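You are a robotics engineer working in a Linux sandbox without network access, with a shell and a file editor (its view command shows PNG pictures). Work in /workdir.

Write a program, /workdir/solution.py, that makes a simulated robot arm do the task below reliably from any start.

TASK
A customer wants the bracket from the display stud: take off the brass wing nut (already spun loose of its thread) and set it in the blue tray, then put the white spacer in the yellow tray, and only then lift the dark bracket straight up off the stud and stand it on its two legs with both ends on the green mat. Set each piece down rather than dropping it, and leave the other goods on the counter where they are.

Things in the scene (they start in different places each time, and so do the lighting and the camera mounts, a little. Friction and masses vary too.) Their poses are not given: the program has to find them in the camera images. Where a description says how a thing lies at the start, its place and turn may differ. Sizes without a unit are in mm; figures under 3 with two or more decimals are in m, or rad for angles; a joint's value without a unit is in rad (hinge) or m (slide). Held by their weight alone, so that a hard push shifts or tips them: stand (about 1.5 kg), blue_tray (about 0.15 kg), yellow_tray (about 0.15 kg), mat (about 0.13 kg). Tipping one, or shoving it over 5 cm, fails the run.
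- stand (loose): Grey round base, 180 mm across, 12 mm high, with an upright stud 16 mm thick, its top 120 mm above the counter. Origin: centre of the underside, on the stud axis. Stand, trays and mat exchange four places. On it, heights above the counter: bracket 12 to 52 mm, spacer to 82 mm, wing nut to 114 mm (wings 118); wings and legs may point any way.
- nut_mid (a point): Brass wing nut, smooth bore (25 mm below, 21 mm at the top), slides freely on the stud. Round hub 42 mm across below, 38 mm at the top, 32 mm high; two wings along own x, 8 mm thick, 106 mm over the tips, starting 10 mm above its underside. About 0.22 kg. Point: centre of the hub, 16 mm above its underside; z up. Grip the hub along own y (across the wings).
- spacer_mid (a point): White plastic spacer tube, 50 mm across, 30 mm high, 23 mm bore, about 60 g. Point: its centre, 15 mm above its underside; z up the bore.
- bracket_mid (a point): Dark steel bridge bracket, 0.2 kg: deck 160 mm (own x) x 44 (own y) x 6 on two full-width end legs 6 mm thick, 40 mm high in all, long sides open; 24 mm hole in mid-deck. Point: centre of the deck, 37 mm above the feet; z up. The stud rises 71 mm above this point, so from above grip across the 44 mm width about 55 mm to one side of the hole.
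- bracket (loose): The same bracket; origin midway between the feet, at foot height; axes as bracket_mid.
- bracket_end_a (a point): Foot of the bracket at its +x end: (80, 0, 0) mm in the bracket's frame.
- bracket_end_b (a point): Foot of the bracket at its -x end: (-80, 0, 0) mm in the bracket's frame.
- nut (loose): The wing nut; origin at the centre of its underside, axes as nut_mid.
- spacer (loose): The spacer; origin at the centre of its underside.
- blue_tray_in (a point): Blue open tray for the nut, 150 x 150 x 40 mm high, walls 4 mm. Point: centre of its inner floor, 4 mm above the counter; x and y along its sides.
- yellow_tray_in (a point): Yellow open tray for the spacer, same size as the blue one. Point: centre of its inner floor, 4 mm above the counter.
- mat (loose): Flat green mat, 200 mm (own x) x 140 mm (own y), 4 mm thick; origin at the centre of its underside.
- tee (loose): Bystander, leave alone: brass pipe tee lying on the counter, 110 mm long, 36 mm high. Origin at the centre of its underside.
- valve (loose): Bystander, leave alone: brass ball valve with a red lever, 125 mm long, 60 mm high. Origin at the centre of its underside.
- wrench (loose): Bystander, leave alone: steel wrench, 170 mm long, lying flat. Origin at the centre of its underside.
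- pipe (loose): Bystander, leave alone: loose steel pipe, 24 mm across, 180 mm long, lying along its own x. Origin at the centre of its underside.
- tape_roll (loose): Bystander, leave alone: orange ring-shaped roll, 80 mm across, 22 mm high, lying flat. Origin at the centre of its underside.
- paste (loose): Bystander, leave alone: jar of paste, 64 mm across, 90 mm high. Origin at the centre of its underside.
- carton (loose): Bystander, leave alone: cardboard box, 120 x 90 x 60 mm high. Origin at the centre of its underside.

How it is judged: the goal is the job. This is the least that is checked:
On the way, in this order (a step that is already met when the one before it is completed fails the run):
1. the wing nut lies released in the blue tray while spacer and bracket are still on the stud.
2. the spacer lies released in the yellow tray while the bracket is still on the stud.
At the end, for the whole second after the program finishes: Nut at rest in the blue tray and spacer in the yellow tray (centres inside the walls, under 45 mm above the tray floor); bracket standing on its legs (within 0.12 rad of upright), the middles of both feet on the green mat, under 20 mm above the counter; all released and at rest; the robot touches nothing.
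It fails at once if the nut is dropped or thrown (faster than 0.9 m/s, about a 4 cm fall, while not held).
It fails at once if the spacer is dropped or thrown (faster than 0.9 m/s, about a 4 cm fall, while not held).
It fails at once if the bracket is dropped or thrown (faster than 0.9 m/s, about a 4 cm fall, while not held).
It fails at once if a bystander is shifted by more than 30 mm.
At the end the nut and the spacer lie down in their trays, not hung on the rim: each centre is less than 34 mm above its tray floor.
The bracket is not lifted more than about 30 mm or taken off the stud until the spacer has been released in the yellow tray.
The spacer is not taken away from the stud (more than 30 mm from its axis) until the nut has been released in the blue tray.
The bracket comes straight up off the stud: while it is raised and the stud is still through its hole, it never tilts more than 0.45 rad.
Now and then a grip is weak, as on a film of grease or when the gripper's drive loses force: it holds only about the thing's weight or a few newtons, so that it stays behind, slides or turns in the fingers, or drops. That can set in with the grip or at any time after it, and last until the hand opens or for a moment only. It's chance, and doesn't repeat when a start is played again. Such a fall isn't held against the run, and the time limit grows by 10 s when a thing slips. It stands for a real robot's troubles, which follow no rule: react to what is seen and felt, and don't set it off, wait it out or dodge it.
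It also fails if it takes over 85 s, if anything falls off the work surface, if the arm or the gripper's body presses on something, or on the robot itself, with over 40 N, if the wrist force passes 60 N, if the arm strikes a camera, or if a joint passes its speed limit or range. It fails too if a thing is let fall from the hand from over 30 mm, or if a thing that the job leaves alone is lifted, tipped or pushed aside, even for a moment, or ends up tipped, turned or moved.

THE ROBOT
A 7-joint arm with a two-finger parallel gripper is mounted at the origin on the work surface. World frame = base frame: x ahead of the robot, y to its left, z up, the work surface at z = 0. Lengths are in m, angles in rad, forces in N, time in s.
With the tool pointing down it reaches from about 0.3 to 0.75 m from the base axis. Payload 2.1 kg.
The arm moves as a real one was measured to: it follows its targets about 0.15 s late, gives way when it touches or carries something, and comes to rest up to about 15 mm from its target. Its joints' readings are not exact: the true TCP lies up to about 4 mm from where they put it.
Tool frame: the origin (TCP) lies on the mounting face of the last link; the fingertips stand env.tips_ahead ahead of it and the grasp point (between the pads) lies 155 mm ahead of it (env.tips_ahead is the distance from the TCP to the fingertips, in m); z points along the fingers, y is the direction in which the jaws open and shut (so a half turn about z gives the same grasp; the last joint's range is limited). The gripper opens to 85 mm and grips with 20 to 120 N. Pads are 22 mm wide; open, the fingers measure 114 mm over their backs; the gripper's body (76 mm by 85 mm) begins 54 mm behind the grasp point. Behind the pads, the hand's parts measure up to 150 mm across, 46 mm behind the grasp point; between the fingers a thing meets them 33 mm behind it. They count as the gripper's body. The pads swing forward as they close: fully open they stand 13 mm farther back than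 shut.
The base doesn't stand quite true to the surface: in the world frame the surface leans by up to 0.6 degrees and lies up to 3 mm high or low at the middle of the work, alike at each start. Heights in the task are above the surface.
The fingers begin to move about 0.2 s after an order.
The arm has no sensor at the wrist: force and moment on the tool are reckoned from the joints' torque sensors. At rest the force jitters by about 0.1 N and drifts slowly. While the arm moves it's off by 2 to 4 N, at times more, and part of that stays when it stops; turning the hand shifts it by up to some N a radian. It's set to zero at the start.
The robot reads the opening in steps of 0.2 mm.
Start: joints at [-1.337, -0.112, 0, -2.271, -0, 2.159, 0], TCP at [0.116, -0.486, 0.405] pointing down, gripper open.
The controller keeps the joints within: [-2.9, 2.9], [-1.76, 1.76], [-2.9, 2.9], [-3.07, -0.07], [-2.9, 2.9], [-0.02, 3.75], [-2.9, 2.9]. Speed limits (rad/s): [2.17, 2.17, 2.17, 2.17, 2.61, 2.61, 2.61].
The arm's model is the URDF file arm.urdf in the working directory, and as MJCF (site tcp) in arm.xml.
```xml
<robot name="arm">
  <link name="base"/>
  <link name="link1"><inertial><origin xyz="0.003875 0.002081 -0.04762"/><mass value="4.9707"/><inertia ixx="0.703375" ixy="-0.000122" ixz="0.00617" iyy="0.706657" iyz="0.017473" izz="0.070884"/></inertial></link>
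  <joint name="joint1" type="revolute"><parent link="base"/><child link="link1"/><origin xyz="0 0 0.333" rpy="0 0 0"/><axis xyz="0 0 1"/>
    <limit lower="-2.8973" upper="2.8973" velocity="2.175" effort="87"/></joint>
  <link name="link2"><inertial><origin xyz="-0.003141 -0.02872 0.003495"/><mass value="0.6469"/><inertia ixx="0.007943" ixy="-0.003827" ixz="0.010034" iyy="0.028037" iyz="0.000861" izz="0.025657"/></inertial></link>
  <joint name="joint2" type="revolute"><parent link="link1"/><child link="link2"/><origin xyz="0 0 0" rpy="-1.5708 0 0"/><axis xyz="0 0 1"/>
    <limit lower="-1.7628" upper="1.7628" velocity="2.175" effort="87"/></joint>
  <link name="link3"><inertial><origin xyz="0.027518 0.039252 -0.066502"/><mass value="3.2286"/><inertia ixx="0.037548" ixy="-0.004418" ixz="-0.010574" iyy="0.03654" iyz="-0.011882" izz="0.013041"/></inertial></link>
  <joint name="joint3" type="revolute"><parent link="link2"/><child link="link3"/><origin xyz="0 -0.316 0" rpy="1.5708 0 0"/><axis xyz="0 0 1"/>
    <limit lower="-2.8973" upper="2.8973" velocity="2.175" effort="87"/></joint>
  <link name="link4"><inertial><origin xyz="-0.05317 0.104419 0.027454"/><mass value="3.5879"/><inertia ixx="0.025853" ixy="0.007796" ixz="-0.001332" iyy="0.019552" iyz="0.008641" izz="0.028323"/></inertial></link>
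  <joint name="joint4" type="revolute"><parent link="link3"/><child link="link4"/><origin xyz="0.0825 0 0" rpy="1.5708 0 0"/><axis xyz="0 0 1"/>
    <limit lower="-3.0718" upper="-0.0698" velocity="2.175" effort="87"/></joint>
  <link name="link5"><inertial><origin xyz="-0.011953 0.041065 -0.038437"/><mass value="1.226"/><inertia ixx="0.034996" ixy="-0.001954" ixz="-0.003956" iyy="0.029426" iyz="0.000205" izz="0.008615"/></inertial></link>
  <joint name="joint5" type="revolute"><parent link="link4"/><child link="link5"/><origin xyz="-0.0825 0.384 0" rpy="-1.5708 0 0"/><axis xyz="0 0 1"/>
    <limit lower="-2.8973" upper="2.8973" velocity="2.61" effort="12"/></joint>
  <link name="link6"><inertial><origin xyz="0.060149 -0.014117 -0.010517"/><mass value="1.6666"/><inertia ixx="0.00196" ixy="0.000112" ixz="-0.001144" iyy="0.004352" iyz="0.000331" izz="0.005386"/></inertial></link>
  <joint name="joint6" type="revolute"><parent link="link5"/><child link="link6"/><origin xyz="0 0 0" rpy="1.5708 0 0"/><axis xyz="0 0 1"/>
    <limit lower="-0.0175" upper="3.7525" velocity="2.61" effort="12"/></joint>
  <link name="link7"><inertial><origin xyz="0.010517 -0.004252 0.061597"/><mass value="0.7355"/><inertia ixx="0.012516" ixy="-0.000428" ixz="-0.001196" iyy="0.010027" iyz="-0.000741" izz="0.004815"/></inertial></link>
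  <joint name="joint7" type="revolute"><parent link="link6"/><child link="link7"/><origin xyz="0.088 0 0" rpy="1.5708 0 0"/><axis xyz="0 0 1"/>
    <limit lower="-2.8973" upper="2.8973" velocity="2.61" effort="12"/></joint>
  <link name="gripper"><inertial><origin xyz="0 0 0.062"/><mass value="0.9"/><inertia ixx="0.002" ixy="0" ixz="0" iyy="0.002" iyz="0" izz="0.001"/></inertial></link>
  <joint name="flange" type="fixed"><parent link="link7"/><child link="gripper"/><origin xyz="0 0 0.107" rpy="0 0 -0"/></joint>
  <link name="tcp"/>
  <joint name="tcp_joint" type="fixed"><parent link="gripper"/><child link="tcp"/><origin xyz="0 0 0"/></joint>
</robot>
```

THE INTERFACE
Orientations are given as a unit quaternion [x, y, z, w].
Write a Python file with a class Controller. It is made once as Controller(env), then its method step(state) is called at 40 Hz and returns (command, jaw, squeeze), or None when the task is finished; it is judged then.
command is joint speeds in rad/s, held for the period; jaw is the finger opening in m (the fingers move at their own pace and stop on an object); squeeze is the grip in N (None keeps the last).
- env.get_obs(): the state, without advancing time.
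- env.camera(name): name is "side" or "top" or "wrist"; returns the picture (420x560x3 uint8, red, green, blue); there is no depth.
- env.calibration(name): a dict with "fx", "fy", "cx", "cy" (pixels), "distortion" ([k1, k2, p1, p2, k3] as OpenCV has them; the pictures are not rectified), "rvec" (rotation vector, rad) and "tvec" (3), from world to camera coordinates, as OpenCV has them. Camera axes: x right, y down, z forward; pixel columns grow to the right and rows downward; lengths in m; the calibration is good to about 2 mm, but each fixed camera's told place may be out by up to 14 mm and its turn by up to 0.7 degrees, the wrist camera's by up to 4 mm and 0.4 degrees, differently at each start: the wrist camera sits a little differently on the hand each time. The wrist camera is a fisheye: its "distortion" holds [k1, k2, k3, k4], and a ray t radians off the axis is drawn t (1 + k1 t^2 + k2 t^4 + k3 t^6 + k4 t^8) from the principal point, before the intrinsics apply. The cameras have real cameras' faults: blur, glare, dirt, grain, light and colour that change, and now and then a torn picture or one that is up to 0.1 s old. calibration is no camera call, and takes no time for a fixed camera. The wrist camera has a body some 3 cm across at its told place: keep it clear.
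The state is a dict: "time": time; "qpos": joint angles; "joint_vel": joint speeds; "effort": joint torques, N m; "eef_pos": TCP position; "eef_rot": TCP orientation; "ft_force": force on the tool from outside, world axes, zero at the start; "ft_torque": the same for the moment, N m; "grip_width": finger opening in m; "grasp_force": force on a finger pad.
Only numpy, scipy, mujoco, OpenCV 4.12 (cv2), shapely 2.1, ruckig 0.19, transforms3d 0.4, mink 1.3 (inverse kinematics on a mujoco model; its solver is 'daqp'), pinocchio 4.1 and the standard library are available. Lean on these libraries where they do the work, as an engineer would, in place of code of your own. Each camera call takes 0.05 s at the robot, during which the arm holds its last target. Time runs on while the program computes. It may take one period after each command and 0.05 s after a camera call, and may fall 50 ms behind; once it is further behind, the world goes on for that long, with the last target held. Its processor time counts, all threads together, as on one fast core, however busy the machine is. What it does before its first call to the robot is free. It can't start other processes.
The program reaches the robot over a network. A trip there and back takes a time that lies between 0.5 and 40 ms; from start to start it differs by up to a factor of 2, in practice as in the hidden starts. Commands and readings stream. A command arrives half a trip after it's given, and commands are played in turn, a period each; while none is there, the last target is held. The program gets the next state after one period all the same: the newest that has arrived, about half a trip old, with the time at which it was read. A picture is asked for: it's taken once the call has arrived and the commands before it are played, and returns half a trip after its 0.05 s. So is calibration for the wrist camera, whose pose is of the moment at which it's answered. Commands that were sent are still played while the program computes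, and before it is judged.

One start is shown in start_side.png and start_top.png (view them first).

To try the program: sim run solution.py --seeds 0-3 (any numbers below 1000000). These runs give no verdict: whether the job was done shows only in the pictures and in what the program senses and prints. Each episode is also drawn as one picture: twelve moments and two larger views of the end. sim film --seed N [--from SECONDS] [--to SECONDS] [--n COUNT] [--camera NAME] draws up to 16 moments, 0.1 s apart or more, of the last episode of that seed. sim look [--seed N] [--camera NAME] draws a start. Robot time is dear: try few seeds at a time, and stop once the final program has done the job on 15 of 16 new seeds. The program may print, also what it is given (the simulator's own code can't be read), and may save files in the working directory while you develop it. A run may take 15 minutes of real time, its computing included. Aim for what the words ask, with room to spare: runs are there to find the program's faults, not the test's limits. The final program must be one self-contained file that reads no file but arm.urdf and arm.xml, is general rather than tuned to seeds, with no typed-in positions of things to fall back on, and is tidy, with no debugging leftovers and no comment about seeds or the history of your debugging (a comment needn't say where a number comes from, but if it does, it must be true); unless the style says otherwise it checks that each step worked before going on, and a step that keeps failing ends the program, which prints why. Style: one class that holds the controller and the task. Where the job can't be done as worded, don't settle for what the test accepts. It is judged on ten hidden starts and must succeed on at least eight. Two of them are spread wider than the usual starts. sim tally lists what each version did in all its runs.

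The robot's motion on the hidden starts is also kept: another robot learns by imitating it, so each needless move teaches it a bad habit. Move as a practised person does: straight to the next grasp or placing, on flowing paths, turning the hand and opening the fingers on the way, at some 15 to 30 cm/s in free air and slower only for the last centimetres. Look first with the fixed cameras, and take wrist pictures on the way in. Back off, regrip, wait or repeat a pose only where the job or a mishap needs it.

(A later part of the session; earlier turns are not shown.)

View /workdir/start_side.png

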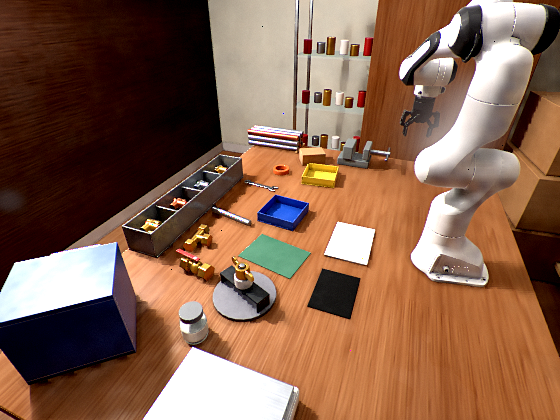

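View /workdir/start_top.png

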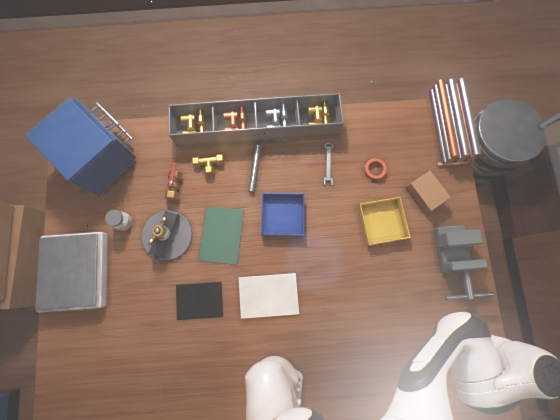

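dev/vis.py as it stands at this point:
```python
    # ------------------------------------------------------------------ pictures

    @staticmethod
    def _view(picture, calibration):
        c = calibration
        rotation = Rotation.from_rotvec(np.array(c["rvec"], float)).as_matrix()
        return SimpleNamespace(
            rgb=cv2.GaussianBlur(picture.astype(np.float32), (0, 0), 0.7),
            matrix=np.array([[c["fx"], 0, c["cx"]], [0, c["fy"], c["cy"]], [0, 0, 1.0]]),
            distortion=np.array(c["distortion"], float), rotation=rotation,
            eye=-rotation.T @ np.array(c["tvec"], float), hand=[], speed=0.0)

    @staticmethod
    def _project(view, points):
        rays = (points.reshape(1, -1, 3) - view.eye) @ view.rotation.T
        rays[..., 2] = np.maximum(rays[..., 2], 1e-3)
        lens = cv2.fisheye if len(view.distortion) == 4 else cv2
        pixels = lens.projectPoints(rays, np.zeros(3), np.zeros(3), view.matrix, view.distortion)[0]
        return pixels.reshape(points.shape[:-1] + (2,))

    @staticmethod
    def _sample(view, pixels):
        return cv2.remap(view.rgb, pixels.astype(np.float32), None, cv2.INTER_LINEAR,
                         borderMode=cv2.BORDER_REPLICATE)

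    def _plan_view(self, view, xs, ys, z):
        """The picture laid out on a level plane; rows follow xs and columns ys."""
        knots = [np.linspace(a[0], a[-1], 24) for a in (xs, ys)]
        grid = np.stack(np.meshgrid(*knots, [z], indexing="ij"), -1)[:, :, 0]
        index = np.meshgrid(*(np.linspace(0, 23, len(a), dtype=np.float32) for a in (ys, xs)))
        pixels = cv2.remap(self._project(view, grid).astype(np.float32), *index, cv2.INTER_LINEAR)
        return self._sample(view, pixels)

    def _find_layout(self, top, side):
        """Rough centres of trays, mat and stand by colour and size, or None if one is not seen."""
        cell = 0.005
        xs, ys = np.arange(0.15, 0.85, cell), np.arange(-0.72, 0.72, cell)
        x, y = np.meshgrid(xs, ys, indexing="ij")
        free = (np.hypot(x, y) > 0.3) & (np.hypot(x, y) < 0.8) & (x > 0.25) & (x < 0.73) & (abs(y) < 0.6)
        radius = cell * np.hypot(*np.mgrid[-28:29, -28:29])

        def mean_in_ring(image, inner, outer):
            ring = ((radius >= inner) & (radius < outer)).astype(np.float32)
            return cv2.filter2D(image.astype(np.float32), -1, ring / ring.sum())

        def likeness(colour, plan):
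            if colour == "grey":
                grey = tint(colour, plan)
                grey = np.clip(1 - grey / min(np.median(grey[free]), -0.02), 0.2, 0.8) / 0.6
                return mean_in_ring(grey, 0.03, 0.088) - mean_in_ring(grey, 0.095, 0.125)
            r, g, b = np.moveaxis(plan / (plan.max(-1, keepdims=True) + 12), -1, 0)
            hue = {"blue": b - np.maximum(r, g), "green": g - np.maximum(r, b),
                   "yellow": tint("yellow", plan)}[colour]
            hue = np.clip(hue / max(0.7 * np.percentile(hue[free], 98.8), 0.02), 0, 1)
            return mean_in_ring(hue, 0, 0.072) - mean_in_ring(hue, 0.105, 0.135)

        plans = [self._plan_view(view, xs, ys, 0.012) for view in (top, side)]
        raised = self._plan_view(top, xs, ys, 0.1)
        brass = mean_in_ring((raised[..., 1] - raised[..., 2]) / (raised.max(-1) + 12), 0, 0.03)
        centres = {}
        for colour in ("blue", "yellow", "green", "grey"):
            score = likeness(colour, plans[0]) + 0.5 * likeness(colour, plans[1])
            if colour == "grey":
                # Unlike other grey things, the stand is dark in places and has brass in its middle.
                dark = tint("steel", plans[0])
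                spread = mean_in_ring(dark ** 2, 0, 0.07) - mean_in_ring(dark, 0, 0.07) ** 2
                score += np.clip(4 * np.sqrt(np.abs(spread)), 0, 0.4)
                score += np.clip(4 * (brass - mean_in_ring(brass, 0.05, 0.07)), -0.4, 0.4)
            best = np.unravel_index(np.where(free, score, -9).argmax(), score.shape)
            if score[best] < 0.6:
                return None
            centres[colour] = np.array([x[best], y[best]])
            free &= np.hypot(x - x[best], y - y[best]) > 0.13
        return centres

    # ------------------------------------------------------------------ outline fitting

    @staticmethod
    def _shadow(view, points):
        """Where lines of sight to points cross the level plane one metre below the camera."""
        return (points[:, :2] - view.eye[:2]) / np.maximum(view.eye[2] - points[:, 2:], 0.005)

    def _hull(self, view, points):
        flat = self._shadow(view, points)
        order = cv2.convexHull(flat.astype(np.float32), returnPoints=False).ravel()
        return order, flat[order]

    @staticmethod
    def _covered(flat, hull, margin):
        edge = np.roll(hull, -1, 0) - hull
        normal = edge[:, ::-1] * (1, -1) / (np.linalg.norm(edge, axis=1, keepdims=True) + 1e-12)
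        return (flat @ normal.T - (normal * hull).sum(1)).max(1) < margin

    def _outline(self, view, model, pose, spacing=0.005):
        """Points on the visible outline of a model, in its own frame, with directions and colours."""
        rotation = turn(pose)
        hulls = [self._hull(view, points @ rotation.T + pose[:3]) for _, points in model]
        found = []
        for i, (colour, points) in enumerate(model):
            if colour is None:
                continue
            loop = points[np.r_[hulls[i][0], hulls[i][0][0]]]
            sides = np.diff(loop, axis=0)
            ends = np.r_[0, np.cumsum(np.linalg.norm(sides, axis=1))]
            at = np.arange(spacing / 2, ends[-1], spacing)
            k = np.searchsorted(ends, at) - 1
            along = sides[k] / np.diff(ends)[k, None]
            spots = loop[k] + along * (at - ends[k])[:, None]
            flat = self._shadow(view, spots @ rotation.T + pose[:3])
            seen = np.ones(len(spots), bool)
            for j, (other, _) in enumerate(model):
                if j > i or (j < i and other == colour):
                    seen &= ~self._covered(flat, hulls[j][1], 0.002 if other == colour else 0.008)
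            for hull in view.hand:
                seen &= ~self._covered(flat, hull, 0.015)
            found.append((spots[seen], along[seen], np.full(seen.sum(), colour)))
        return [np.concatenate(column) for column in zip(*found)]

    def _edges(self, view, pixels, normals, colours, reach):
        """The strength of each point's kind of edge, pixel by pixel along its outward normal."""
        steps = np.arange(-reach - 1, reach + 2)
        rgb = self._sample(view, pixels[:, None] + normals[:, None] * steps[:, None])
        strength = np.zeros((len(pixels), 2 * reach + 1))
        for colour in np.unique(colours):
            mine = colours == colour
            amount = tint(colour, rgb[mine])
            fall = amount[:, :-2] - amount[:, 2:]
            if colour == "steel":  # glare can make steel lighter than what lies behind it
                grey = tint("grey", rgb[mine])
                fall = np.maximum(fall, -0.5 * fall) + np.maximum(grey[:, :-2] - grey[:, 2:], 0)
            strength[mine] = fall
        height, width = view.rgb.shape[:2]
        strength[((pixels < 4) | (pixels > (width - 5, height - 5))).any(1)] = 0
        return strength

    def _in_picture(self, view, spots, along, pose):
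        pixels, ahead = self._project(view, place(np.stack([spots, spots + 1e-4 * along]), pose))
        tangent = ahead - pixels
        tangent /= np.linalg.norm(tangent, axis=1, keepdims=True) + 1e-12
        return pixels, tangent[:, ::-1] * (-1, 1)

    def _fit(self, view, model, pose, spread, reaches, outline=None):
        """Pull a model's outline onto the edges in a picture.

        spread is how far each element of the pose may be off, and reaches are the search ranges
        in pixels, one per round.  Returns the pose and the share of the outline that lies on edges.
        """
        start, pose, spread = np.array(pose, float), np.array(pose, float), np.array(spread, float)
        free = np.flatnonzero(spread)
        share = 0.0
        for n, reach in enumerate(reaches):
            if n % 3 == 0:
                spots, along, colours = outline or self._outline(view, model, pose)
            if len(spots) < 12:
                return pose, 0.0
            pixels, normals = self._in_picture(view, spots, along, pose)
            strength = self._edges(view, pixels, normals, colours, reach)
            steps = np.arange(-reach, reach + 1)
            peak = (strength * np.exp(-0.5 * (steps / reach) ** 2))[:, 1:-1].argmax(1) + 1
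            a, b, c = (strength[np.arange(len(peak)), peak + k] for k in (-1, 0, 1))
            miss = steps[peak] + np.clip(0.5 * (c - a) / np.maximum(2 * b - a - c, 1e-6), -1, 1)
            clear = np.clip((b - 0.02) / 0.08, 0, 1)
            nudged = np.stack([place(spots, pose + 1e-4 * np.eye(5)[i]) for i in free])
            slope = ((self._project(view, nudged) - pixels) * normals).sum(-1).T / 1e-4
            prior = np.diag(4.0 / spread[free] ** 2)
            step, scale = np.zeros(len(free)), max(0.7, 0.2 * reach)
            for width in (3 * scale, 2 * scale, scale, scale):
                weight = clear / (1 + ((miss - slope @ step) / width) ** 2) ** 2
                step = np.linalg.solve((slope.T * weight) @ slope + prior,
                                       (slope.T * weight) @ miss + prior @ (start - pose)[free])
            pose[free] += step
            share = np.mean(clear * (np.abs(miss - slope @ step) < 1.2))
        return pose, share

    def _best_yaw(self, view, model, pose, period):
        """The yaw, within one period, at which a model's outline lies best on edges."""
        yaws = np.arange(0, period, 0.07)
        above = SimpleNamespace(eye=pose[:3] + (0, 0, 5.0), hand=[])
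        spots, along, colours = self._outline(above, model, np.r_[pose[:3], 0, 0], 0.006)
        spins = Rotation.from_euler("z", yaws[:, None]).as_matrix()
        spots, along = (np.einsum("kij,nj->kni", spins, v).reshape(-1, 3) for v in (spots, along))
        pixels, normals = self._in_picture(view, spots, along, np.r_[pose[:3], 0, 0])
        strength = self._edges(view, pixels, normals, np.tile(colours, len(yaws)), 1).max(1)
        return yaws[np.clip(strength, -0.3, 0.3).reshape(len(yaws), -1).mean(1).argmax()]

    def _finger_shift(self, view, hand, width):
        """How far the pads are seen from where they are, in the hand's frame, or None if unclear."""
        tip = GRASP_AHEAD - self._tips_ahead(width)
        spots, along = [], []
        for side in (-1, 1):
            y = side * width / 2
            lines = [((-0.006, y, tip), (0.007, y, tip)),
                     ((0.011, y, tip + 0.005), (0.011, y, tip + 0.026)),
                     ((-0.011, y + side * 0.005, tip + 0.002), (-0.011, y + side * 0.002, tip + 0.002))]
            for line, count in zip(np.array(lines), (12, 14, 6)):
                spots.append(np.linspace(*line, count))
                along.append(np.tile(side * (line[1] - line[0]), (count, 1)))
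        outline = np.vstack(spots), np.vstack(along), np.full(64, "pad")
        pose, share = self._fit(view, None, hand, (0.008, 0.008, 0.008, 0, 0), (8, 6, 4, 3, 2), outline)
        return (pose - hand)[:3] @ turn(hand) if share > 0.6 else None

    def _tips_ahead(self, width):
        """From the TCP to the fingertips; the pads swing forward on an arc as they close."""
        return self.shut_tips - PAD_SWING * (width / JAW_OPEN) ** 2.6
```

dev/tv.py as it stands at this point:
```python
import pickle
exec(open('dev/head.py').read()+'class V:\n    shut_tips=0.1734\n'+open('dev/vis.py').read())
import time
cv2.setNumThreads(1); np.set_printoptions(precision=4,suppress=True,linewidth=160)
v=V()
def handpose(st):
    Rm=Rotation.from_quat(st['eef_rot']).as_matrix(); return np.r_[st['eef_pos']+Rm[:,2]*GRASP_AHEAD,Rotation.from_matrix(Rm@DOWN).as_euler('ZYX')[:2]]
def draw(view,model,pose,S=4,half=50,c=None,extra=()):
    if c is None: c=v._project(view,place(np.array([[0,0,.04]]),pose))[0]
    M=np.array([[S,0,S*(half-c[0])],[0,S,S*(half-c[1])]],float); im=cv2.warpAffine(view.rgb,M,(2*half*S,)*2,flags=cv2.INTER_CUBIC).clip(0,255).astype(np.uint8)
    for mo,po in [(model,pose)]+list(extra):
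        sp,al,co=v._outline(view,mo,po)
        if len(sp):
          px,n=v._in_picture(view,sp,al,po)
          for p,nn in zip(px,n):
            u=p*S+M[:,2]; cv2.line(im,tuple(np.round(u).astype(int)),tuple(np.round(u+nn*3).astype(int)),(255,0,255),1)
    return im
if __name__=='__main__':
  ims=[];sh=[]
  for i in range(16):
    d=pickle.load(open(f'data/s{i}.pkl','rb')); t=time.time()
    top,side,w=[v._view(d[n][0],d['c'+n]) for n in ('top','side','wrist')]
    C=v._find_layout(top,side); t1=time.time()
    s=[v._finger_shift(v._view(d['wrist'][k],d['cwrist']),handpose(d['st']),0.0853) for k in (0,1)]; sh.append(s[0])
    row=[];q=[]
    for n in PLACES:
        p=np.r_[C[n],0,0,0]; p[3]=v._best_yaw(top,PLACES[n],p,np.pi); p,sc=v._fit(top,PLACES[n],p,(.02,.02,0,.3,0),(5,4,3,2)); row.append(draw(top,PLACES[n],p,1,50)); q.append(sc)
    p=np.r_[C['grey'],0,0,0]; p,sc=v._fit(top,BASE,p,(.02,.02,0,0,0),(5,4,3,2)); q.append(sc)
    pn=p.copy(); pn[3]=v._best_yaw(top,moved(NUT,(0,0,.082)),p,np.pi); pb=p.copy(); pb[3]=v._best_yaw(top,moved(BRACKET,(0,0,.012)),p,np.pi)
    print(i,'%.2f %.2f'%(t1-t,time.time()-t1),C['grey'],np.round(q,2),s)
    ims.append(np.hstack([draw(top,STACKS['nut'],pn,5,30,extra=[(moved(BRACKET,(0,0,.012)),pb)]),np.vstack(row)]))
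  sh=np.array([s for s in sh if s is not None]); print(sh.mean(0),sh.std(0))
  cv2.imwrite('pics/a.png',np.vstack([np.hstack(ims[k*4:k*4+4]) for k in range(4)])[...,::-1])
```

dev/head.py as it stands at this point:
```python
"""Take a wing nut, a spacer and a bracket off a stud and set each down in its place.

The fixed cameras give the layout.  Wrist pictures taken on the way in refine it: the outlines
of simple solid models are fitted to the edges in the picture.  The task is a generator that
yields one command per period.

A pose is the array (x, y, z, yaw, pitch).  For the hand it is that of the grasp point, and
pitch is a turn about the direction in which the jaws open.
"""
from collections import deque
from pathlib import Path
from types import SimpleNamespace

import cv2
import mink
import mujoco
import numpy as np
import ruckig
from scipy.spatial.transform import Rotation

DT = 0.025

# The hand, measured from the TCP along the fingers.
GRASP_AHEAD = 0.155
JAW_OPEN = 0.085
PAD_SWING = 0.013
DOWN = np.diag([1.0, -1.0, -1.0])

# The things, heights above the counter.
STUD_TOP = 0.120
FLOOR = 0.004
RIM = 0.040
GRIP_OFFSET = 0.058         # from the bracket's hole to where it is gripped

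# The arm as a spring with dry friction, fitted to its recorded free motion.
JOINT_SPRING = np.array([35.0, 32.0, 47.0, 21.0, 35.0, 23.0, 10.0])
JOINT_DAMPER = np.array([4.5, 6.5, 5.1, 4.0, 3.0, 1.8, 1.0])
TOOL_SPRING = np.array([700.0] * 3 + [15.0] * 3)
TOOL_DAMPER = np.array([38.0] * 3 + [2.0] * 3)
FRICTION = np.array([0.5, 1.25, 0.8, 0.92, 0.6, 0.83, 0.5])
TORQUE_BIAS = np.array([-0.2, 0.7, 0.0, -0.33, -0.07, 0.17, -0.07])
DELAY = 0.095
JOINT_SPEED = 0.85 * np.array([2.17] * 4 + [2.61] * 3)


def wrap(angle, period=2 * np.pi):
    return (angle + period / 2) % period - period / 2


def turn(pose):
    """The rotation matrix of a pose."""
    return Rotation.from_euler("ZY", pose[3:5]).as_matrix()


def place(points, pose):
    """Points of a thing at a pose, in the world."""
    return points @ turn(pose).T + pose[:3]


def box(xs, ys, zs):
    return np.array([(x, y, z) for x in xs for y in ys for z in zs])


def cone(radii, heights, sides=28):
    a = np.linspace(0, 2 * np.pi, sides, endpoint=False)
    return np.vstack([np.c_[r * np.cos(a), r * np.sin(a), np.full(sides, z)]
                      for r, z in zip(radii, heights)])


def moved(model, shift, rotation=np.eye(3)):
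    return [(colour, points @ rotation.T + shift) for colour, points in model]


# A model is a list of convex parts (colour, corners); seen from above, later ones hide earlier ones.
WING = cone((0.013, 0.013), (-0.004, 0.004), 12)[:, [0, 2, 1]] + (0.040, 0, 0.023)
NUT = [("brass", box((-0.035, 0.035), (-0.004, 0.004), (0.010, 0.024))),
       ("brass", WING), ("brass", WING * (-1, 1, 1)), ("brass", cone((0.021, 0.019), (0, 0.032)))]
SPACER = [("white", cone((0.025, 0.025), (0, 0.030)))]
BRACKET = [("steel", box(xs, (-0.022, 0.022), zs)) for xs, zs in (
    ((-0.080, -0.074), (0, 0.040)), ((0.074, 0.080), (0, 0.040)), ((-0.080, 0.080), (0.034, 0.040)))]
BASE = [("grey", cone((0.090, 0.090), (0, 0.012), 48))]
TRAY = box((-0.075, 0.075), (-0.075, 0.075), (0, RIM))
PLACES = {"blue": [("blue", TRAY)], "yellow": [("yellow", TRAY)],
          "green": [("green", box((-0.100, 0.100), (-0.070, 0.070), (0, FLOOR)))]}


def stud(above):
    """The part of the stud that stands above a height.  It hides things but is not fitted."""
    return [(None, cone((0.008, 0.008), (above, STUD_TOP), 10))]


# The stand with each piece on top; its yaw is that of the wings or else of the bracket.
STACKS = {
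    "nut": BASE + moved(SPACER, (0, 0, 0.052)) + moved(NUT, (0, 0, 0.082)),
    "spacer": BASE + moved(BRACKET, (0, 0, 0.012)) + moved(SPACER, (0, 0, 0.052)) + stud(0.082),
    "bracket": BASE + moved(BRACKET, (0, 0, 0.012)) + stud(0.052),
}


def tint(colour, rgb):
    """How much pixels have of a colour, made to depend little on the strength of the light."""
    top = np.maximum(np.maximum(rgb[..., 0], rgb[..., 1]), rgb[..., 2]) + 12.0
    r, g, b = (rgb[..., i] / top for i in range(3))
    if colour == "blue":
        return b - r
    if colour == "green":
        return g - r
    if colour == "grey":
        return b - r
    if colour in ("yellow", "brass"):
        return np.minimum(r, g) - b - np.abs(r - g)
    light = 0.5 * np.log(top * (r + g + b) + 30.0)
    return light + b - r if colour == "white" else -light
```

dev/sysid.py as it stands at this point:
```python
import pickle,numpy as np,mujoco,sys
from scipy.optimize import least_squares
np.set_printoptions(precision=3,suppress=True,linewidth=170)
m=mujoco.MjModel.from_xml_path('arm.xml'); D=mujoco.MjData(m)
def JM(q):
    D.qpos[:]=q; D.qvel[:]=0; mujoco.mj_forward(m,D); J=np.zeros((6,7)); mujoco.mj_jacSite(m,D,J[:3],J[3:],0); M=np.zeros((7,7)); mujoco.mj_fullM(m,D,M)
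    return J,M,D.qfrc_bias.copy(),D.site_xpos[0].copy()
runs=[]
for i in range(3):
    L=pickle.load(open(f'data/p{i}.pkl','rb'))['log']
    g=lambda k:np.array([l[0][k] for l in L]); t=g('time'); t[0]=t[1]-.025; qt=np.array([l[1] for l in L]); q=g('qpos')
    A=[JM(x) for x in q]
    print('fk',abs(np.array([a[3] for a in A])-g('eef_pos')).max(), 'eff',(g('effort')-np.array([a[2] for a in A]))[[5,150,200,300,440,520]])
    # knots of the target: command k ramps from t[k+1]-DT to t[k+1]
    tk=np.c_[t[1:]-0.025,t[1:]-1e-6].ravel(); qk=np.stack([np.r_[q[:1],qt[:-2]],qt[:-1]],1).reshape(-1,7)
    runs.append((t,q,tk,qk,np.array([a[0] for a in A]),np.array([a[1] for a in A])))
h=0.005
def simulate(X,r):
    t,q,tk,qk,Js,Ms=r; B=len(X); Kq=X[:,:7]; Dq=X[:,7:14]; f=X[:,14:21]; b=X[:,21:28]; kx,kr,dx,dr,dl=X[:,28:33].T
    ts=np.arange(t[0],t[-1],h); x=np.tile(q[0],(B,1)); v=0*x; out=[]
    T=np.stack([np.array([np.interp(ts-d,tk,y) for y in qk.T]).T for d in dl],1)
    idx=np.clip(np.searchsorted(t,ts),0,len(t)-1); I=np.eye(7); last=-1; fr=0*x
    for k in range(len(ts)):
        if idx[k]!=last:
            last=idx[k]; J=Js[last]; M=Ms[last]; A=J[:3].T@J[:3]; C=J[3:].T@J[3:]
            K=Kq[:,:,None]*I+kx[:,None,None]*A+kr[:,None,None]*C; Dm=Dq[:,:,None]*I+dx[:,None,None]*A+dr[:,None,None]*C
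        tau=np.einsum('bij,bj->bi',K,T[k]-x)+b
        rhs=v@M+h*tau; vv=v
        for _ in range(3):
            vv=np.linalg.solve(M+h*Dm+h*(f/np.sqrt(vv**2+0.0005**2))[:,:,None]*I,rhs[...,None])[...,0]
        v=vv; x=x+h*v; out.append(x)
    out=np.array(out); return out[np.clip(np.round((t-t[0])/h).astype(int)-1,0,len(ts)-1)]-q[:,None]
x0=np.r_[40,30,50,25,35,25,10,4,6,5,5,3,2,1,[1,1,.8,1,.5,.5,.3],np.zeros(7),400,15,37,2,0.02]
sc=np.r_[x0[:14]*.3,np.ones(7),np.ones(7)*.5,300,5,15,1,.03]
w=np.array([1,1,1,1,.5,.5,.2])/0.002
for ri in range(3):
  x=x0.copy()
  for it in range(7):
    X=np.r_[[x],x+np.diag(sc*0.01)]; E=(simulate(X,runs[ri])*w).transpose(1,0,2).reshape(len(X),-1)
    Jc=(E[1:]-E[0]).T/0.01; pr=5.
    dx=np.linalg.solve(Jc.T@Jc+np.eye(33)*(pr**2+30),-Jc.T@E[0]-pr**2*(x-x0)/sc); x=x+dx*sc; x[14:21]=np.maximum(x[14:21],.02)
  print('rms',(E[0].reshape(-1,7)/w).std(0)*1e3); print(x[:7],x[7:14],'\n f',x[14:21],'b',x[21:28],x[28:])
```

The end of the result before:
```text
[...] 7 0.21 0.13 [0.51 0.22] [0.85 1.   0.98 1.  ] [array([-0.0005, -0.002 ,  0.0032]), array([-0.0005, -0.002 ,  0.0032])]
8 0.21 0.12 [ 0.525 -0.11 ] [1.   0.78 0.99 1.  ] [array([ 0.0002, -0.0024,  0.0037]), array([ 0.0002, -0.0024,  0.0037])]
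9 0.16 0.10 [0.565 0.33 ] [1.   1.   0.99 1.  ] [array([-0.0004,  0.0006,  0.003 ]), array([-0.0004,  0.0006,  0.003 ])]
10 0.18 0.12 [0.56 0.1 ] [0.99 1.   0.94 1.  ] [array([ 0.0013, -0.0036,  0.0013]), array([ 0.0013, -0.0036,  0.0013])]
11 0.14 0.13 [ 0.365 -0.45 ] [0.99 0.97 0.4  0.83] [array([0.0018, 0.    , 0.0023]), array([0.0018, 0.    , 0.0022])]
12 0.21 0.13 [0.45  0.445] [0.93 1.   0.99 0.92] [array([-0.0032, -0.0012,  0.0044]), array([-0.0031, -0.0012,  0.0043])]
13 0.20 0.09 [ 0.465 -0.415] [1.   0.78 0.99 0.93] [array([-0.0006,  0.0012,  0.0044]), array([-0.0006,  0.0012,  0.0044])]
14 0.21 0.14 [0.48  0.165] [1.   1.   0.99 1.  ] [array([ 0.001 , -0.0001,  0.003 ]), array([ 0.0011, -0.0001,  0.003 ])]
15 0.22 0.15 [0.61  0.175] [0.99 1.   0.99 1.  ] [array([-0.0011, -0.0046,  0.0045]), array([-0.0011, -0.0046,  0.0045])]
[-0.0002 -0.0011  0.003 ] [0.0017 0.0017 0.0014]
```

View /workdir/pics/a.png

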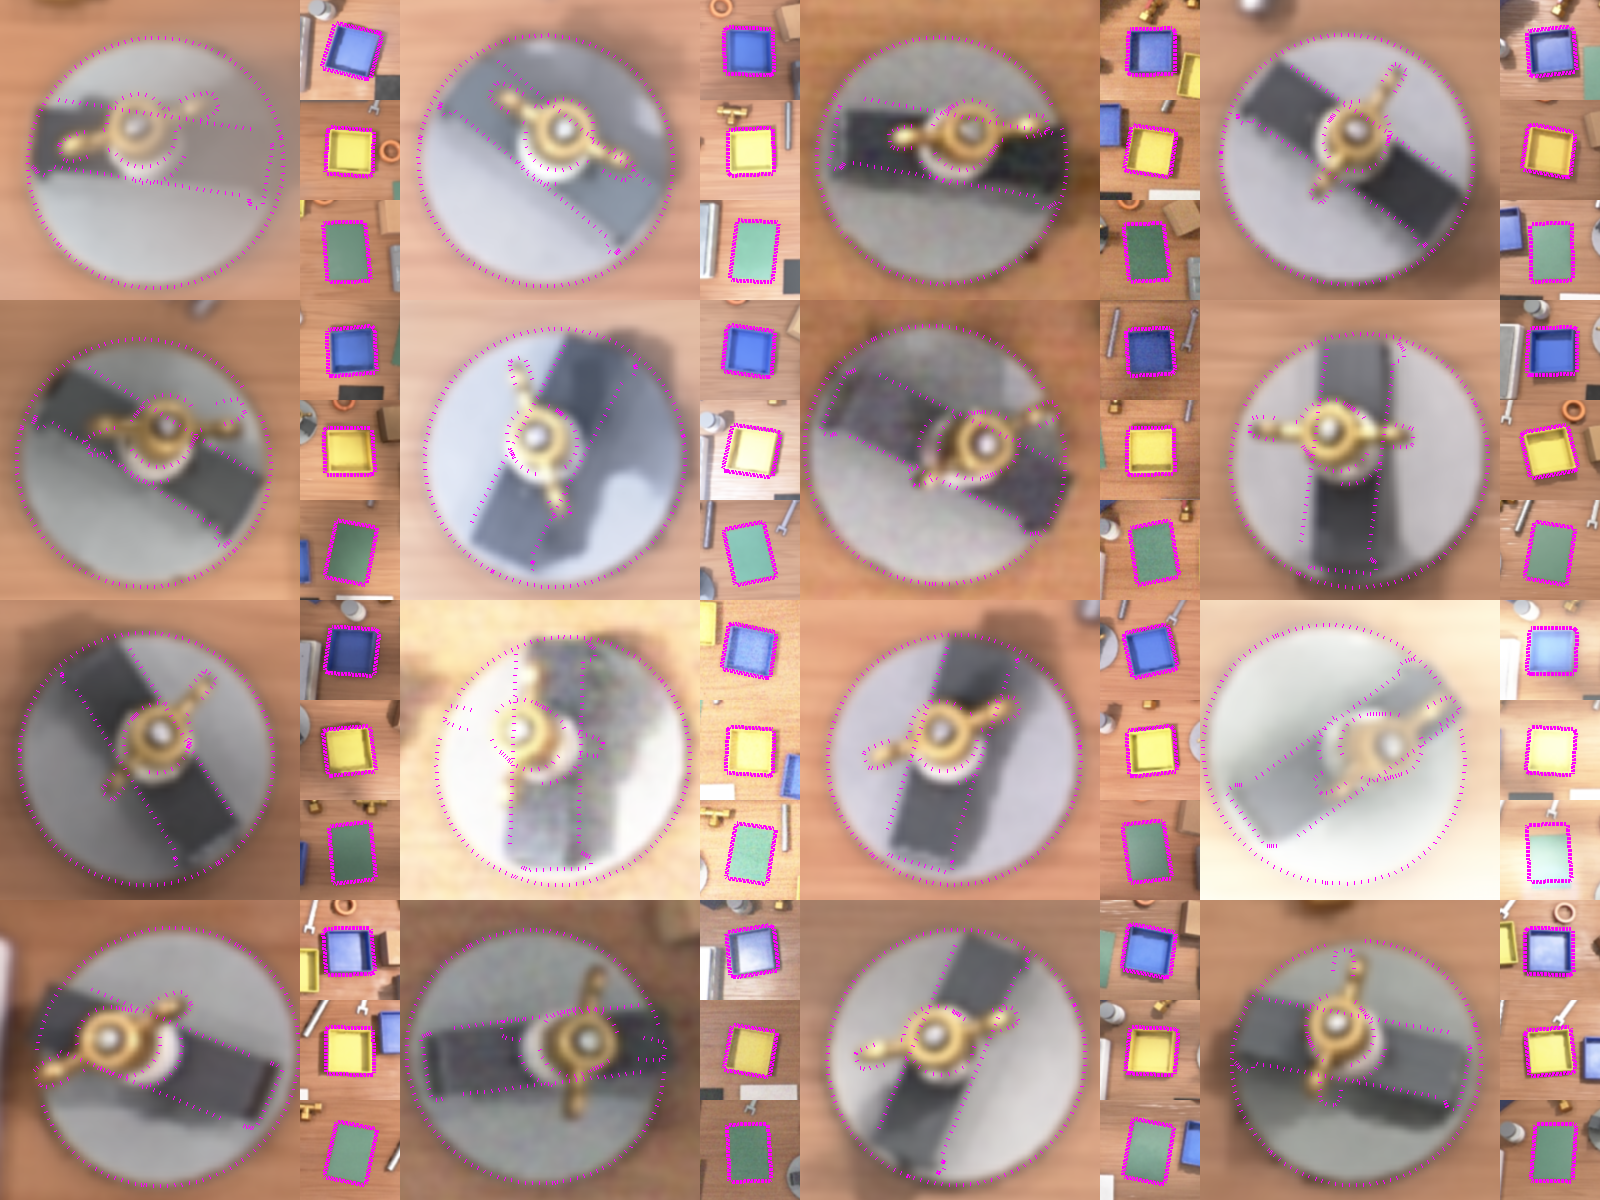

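```bash
cd /workdir; cat >> dev/vis.py <<'E'

    def _wing_yaw(self, views, stand):
        """The direction in which a ridge of brass runs out from the stud on both sides."""
        yaws = np.arange(0, np.pi, 0.04)
        spots = box(np.r_[-0.048:-0.026:0.005, 0.028:0.05:0.005], (-0.014, 0, 0.014), (0.108,))
        spins = Rotation.from_euler("z", yaws[:, None]).as_matrix()
        spots = np.einsum("kij,nj->kni", spins, spots) + stand[:3]
        score = 0
        for view, weight in zip(views, (1.0, 0.4)):
            brass = tint("brass", self._sample(view, self._project(view, spots)))
            score = score + weight * (brass.reshape(len(yaws), -1, 3) @ (-0.5, 1, -0.5)).mean(1)
        return yaws[np.argmax(score)]

    def _hand_hulls(self, view, hand, width):
        """The regions of a wrist picture that the hand covers."""
        tip = GRASP_AHEAD - self._tips_ahead(width)
        parts = [box((-0.038, 0.038), (-0.045, 0.045), (0.075, 0.110))]
        for side in (-1, 1):
            y = side * (width / 2 + np.array([0, 0.014, -0.004, 0.03]))
            parts.append(box((-0.011, 0.011), y[:2], (tip, tip + 0.04)))
            parts.append(np.vstack([box((-0.02, 0.02), y[2:], (tip + 0.04,)),
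                                    box((-0.02, 0.02), (side * 0.008, side * 0.075), (0.09,))]))
        return [self._hull(view, place(points, hand))[1] for points in parts]
E
python - <<'E'
s=open('dev/head.py').read()
s=s.replace('''    if colour in ("yellow", "brass"):
        return np.minimum(r, g) - b - np.abs(r - g)
''','''    if colour == "yellow":
        return np.minimum(r, g) - b - np.abs(r - g)
    if colour == "brass":
        return np.minimum(r, g) - b - 0.4 * np.abs(r - g)
''')
open('dev/head.py','w').write(s)
s=open('dev/tv.py').read()
s=s.replace("v._best_yaw(top,moved(NUT,(0,0,.082)),p,np.pi)","v._wing_yaw([top],p)")
open('dev/tv.py','w').write(s)
E
python dev/tv.py >/dev/null
cat > dev/tw.py <<'E'
import sys; sys.path.insert(0,'dev')
from tv import *
ims=[]
for i in range(3):
    d=pickle.load(open(f'data/p{i}.pkl','rb')); L=d['log']
    top,side,w=[v._view(d[n][0],d['c'+n]) for n in ('top','side','wrist')]
    C=v._find_layout(top,side); sh=v._finger_shift(w,handpose(d['st']),0.0853); print('shift',sh)
    R0=Rotation.from_quat(d['st']['eef_rot']).as_matrix(); me=R0.T@(w.eye-d['st']['eef_pos']); mr=w.rotation@R0
    p0,_=v._fit(top,BASE,np.r_[C['grey'],0,0,0],(.02,.02,0,0,0),(5,4,3,2)); print('top',p0)
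    S=sorted([l[0] for l in L]+[p[2] for p in d['pics']],key=lambda s:s['time']); T=np.array([s['time'] for s in S]); X=np.array([np.r_[s['eef_pos'],s['eef_rot']] for s in S])
    for k,(t0,im,o,_) in enumerate(d['pics']):
      out=[]
      for lag,use in ((0.05,0),(0.05,1),(0.075,1),(0.1,1)):
        x=np.array([np.interp(o['time']-lag,T,y) for y in X.T]); Rm=Rotation.from_quat(x[3:]).as_matrix()
        w=v._view(im,d['cwrist']); w.rotation=mr@Rm.T; w.eye=x[:3]+Rm@(me-use*DOWN@sh); h=handpose(dict(eef_pos=x[:3],eef_rot=x[3:])); w.hand=v._hand_hulls(w,h,o['grip_width'])
        t=time.time()
        if k<8:
            p,_=v._fit(w,BASE,p0,(.02,.02,0.003,0,0),(16,10,6)); p[3]=v._wing_yaw([w],p); M=STACKS['nut']
            p,sc=v._fit(w,M,p,(.01,.01,.01,.2,0),(4,3,2))
        else:
            M=PLACES['blue']; p=np.r_[C['blue'],0,0,0]; p[3]=v._best_yaw(top,M,p,np.pi/2); t=time.time(); p,sc=v._fit(w,M,p,(.02,.02,.01,.2,0),(14,8,5,3,2))
        out.append('%6.1f %6.1f %5.1f'%tuple(p[:3]*1e3)); t=time.time()-t
        if lag==.05 and use and k in (1,3,5,7,11): ims.append(draw(w,M,p,2,90))
      print(k,' | '.join(out),'%.2f %.2f  %.0fms'%(p[3],sc,t*1e3), v._finger_shift(w,h,o['grip_width']))
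cv2.imwrite('pics/b.png',np.vstack([np.hstack(ims[k*5:k*5+5]) for k in range(3)])[...,::-1])
E
python dev/tw.py
```

View /workdir/pics/a.png

View /workdir/pics/b.png

```text
shift [0.0013 0.0003 0.0039]
top [0.616  0.1214 0.     0.     0.    ]
0  610.3  119.4  -7.1 |  608.5  118.9 -10.0 |  609.1  106.1  -9.9 |  609.5   93.6  -9.9 1.81 0.74  27ms [ 0.0007 -0.0005 -0.0006]
1  610.2  121.6  -5.3 |  608.9  121.3  -8.8 |  609.6  109.7  -8.8 |  610.2   97.5  -8.6 1.85 0.80  26ms [ 0.0013 -0.0009 -0.0015]
2  609.8  115.6  -0.3 |  608.6  115.2  -4.2 |  609.0  107.9  -4.1 |  609.5  100.0  -4.0 1.84 0.87  26ms [-0.0003 -0.0001  0.0003]
3  610.1  116.0  -0.2 |  609.0  115.5  -4.0 |  609.0  115.5  -4.0 |  609.0  115.5  -4.0 1.86 0.87  25ms [-0.0001 -0.     -0.0003]
4  609.8  116.3   0.5 |  608.5  115.7  -3.4 |  610.0  116.0  -0.5 |  611.4  116.2   2.1 1.85 0.82  25ms [ 0.0001 -0.0001 -0.0002]
5  609.8  117.4  -0.6 |  608.4  116.8  -4.4 |  608.4  116.8  -4.4 |  608.4  116.8  -4.4 1.88 0.76  25ms [ 0.0001 -0.     -0.0001]
6  610.0  118.0  -0.3 |  609.0  117.1  -4.2 |  608.2  117.2  -5.4 |  607.4  117.3  -6.6 1.83 0.81  25ms [ 0.     -0.0001  0.0003]
7  608.8  119.3  -0.7 |  609.0  118.0  -4.6 |  609.0  118.0  -4.6 |  609.0  118.0  -4.6 1.85 0.79  27ms [-0.0004 -0.0001  0.0001]
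8  415.6  395.2  -8.4 |  415.3  393.8 -12.2 |  417.2  387.5 -11.8 |  419.2  381.2 -11.3 1.34 0.98  13ms [0.     0.0005 0.0011]
9  416.6  395.3  -5.1 |  416.0  394.0  -9.3 |  418.3  390.3  -9.2 |  420.8  386.2  -9.0 1.33 0.89  12ms [-0.0012  0.0002  0.0029]
10  414.8  392.0  -2.1 |  414.0  390.8  -5.9 |  414.1  390.8  -5.9 |  414.1  390.8  -5.9 1.32 0.96  8ms [-0.0009  0.0002  0.0021]
11  415.4  392.6  -4.5 |  414.7  391.4  -8.3 |  414.7  391.5  -8.3 |  414.7  391.4  -8.3 1.32 0.95  8ms [-0.0011  0.0003  0.0027]
shift [ 0.0009 -0.0039  0.003 ]
top [ 0.5308 -0.1505  0.      0.      0.    ]
0  544.5 -174.8  -7.7 |  546.8 -171.8 -10.4 |  543.2 -180.1 -10.2 |  539.7 -188.2 -10.1 1.01 0.86  28ms [ 0.     -0.      0.0005]
1  544.3 -176.4  -3.4 |  545.4 -172.6  -6.3 |  542.5 -179.5  -6.2 |  539.3 -186.8  -6.1 1.01 0.91  26ms [-0.0003  0.0003 -0.0003]
2  543.8 -178.6  -1.4 |  544.3 -174.6  -4.4 |  542.5 -178.8  -4.3 |  540.5 -183.4  -4.3 1.02 0.97  18ms [ 0.0001  0.0003 -0.0001]
3  544.3 -178.5  -1.6 |  544.5 -174.5  -4.6 |  544.5 -174.5  -4.6 |  544.5 -174.5  -4.6 1.03 0.96  25ms [ 0.0003  0.0004 -0.0002]
4  544.1 -178.3  -1.1 |  544.3 -174.3  -4.1 |  544.6 -174.4  -1.2 |  545.1 -174.6   1.1 1.03 0.95  26ms [ 0.0003  0.0003 -0.0001]
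5  544.6 -177.4  -1.5 |  544.8 -173.4  -4.6 |  544.8 -173.4  -4.6 |  544.8 -173.4  -4.6 1.03 0.83  26ms [ 0.0002  0.0003 -0.0002]
6  546.7 -176.7  -1.7 |  545.6 -172.8  -4.7 |  544.1 -173.0  -5.9 |  542.6 -173.2  -7.1 0.98 0.91  25ms [-0.0002  0.0004  0.0004]
7  548.0 -173.8  -2.2 |  544.4 -172.1  -5.2 |  544.4 -172.1  -5.3 |  544.4 -172.1  -5.3 1.04 0.94  26ms [-0.0003  0.0002  0.0004]
8  493.7 -461.1   5.3 |  491.6 -457.7   2.3 |  497.9 -452.8   2.9 |  504.2 -447.9   3.4 1.54 1.00  13ms [0.0012 0.0001 0.0001]
9  495.5 -461.8   2.0 |  496.1 -457.8  -1.0 |  498.1 -453.9  -0.4 |  500.1 -449.7   0.2 1.55 1.00  13ms [-0.0002  0.0003  0.0008]
10  493.9 -461.8   1.6 |  495.7 -458.3  -1.4 |  495.7 -458.3  -1.4 |  495.7 -458.3  -1.4 1.50 1.00  13ms [-0.0006  0.0002 -0.0001]
11  494.7 -460.9   1.0 |  496.5 -457.3  -2.0 |  496.5 -457.3  -2.0 |  496.5 -457.3  -2.0 1.50 1.00  13ms [0.0001 0.0001 0.0002]
shift [ 0.0026 -0.0005  0.0015]
top [ 0.5563 -0.23    0.      0.      0.    ]
0  548.9 -236.1  -5.9 |  547.7 -233.8  -7.3 |  543.2 -240.5  -7.2 |  538.7 -246.9  -7.2 1.63 0.66  25ms [ 0.0003 -0.0002 -0.0002]
1  546.5 -236.3  -2.9 |  544.7 -234.4  -4.4 |  540.5 -240.2  -4.2 |  536.1 -246.1  -4.0 1.64 0.87  16ms [-0.0001 -0.0002 -0.    ]
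2  547.2 -234.4  -2.9 |  545.1 -232.8  -4.4 |  542.9 -236.2  -4.3 |  540.5 -240.0  -4.3 1.64 0.86  16ms [-0.0001 -0.0001  0.0001]
3  546.6 -235.2  -2.9 |  544.5 -233.8  -4.5 |  544.5 -233.8  -4.5 |  544.5 -233.8  -4.5 1.66 0.90  15ms [-0.0001 -0.      0.0001]
4  545.9 -235.0  -3.3 |  543.8 -233.5  -4.8 |  545.1 -234.1  -1.8 |  546.5 -234.7   0.8 1.65 0.85  25ms [-0.      0.      0.0001]
5  546.8 -234.7  -3.4 |  544.6 -233.2  -4.8 |  544.6 -233.2  -4.8 |  544.6 -233.2  -4.8 1.66 0.86  26ms [ 0.      0.     -0.0001]
6  547.1 -233.5  -3.3 |  544.6 -232.8  -4.8 |  543.7 -232.1  -6.0 |  542.9 -231.5  -7.1 1.60 0.82  26ms [ 0.     -0.0001  0.0002]
7  546.1 -231.2  -2.8 |  544.0 -232.6  -4.4 |  544.0 -232.6  -4.4 |  544.0 -232.6  -4.4 1.67 0.87  16ms [-0.0002 -0.0001 -0.    ]
8  568.9  283.3  -6.0 |  566.6  281.2  -7.2 |  564.7  273.1  -7.8 |  563.0  265.1  -8.5 0.04 1.00  16ms [-0.0014  0.0001  0.0031]
9  568.9  288.3  -1.8 |  566.4  287.4  -3.3 |  565.0  280.7  -2.8 |  563.7  273.4  -2.2 0.03 0.79  16ms [-0.0003  0.      0.0009]
10  567.7  282.6  -1.5 |  565.2  281.9  -3.1 |  565.2  281.9  -3.1 |  565.2  281.9  -3.1 0.02 1.00  16ms [-0.0011  0.0001  0.0025]
11  567.6  283.4  -3.1 |  565.1  282.7  -4.2 |  565.1  282.7  -4.2 |  565.1  282.7  -4.2 0.02 1.00  14ms [ 0.0006  0.0003 -0.0006]
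```

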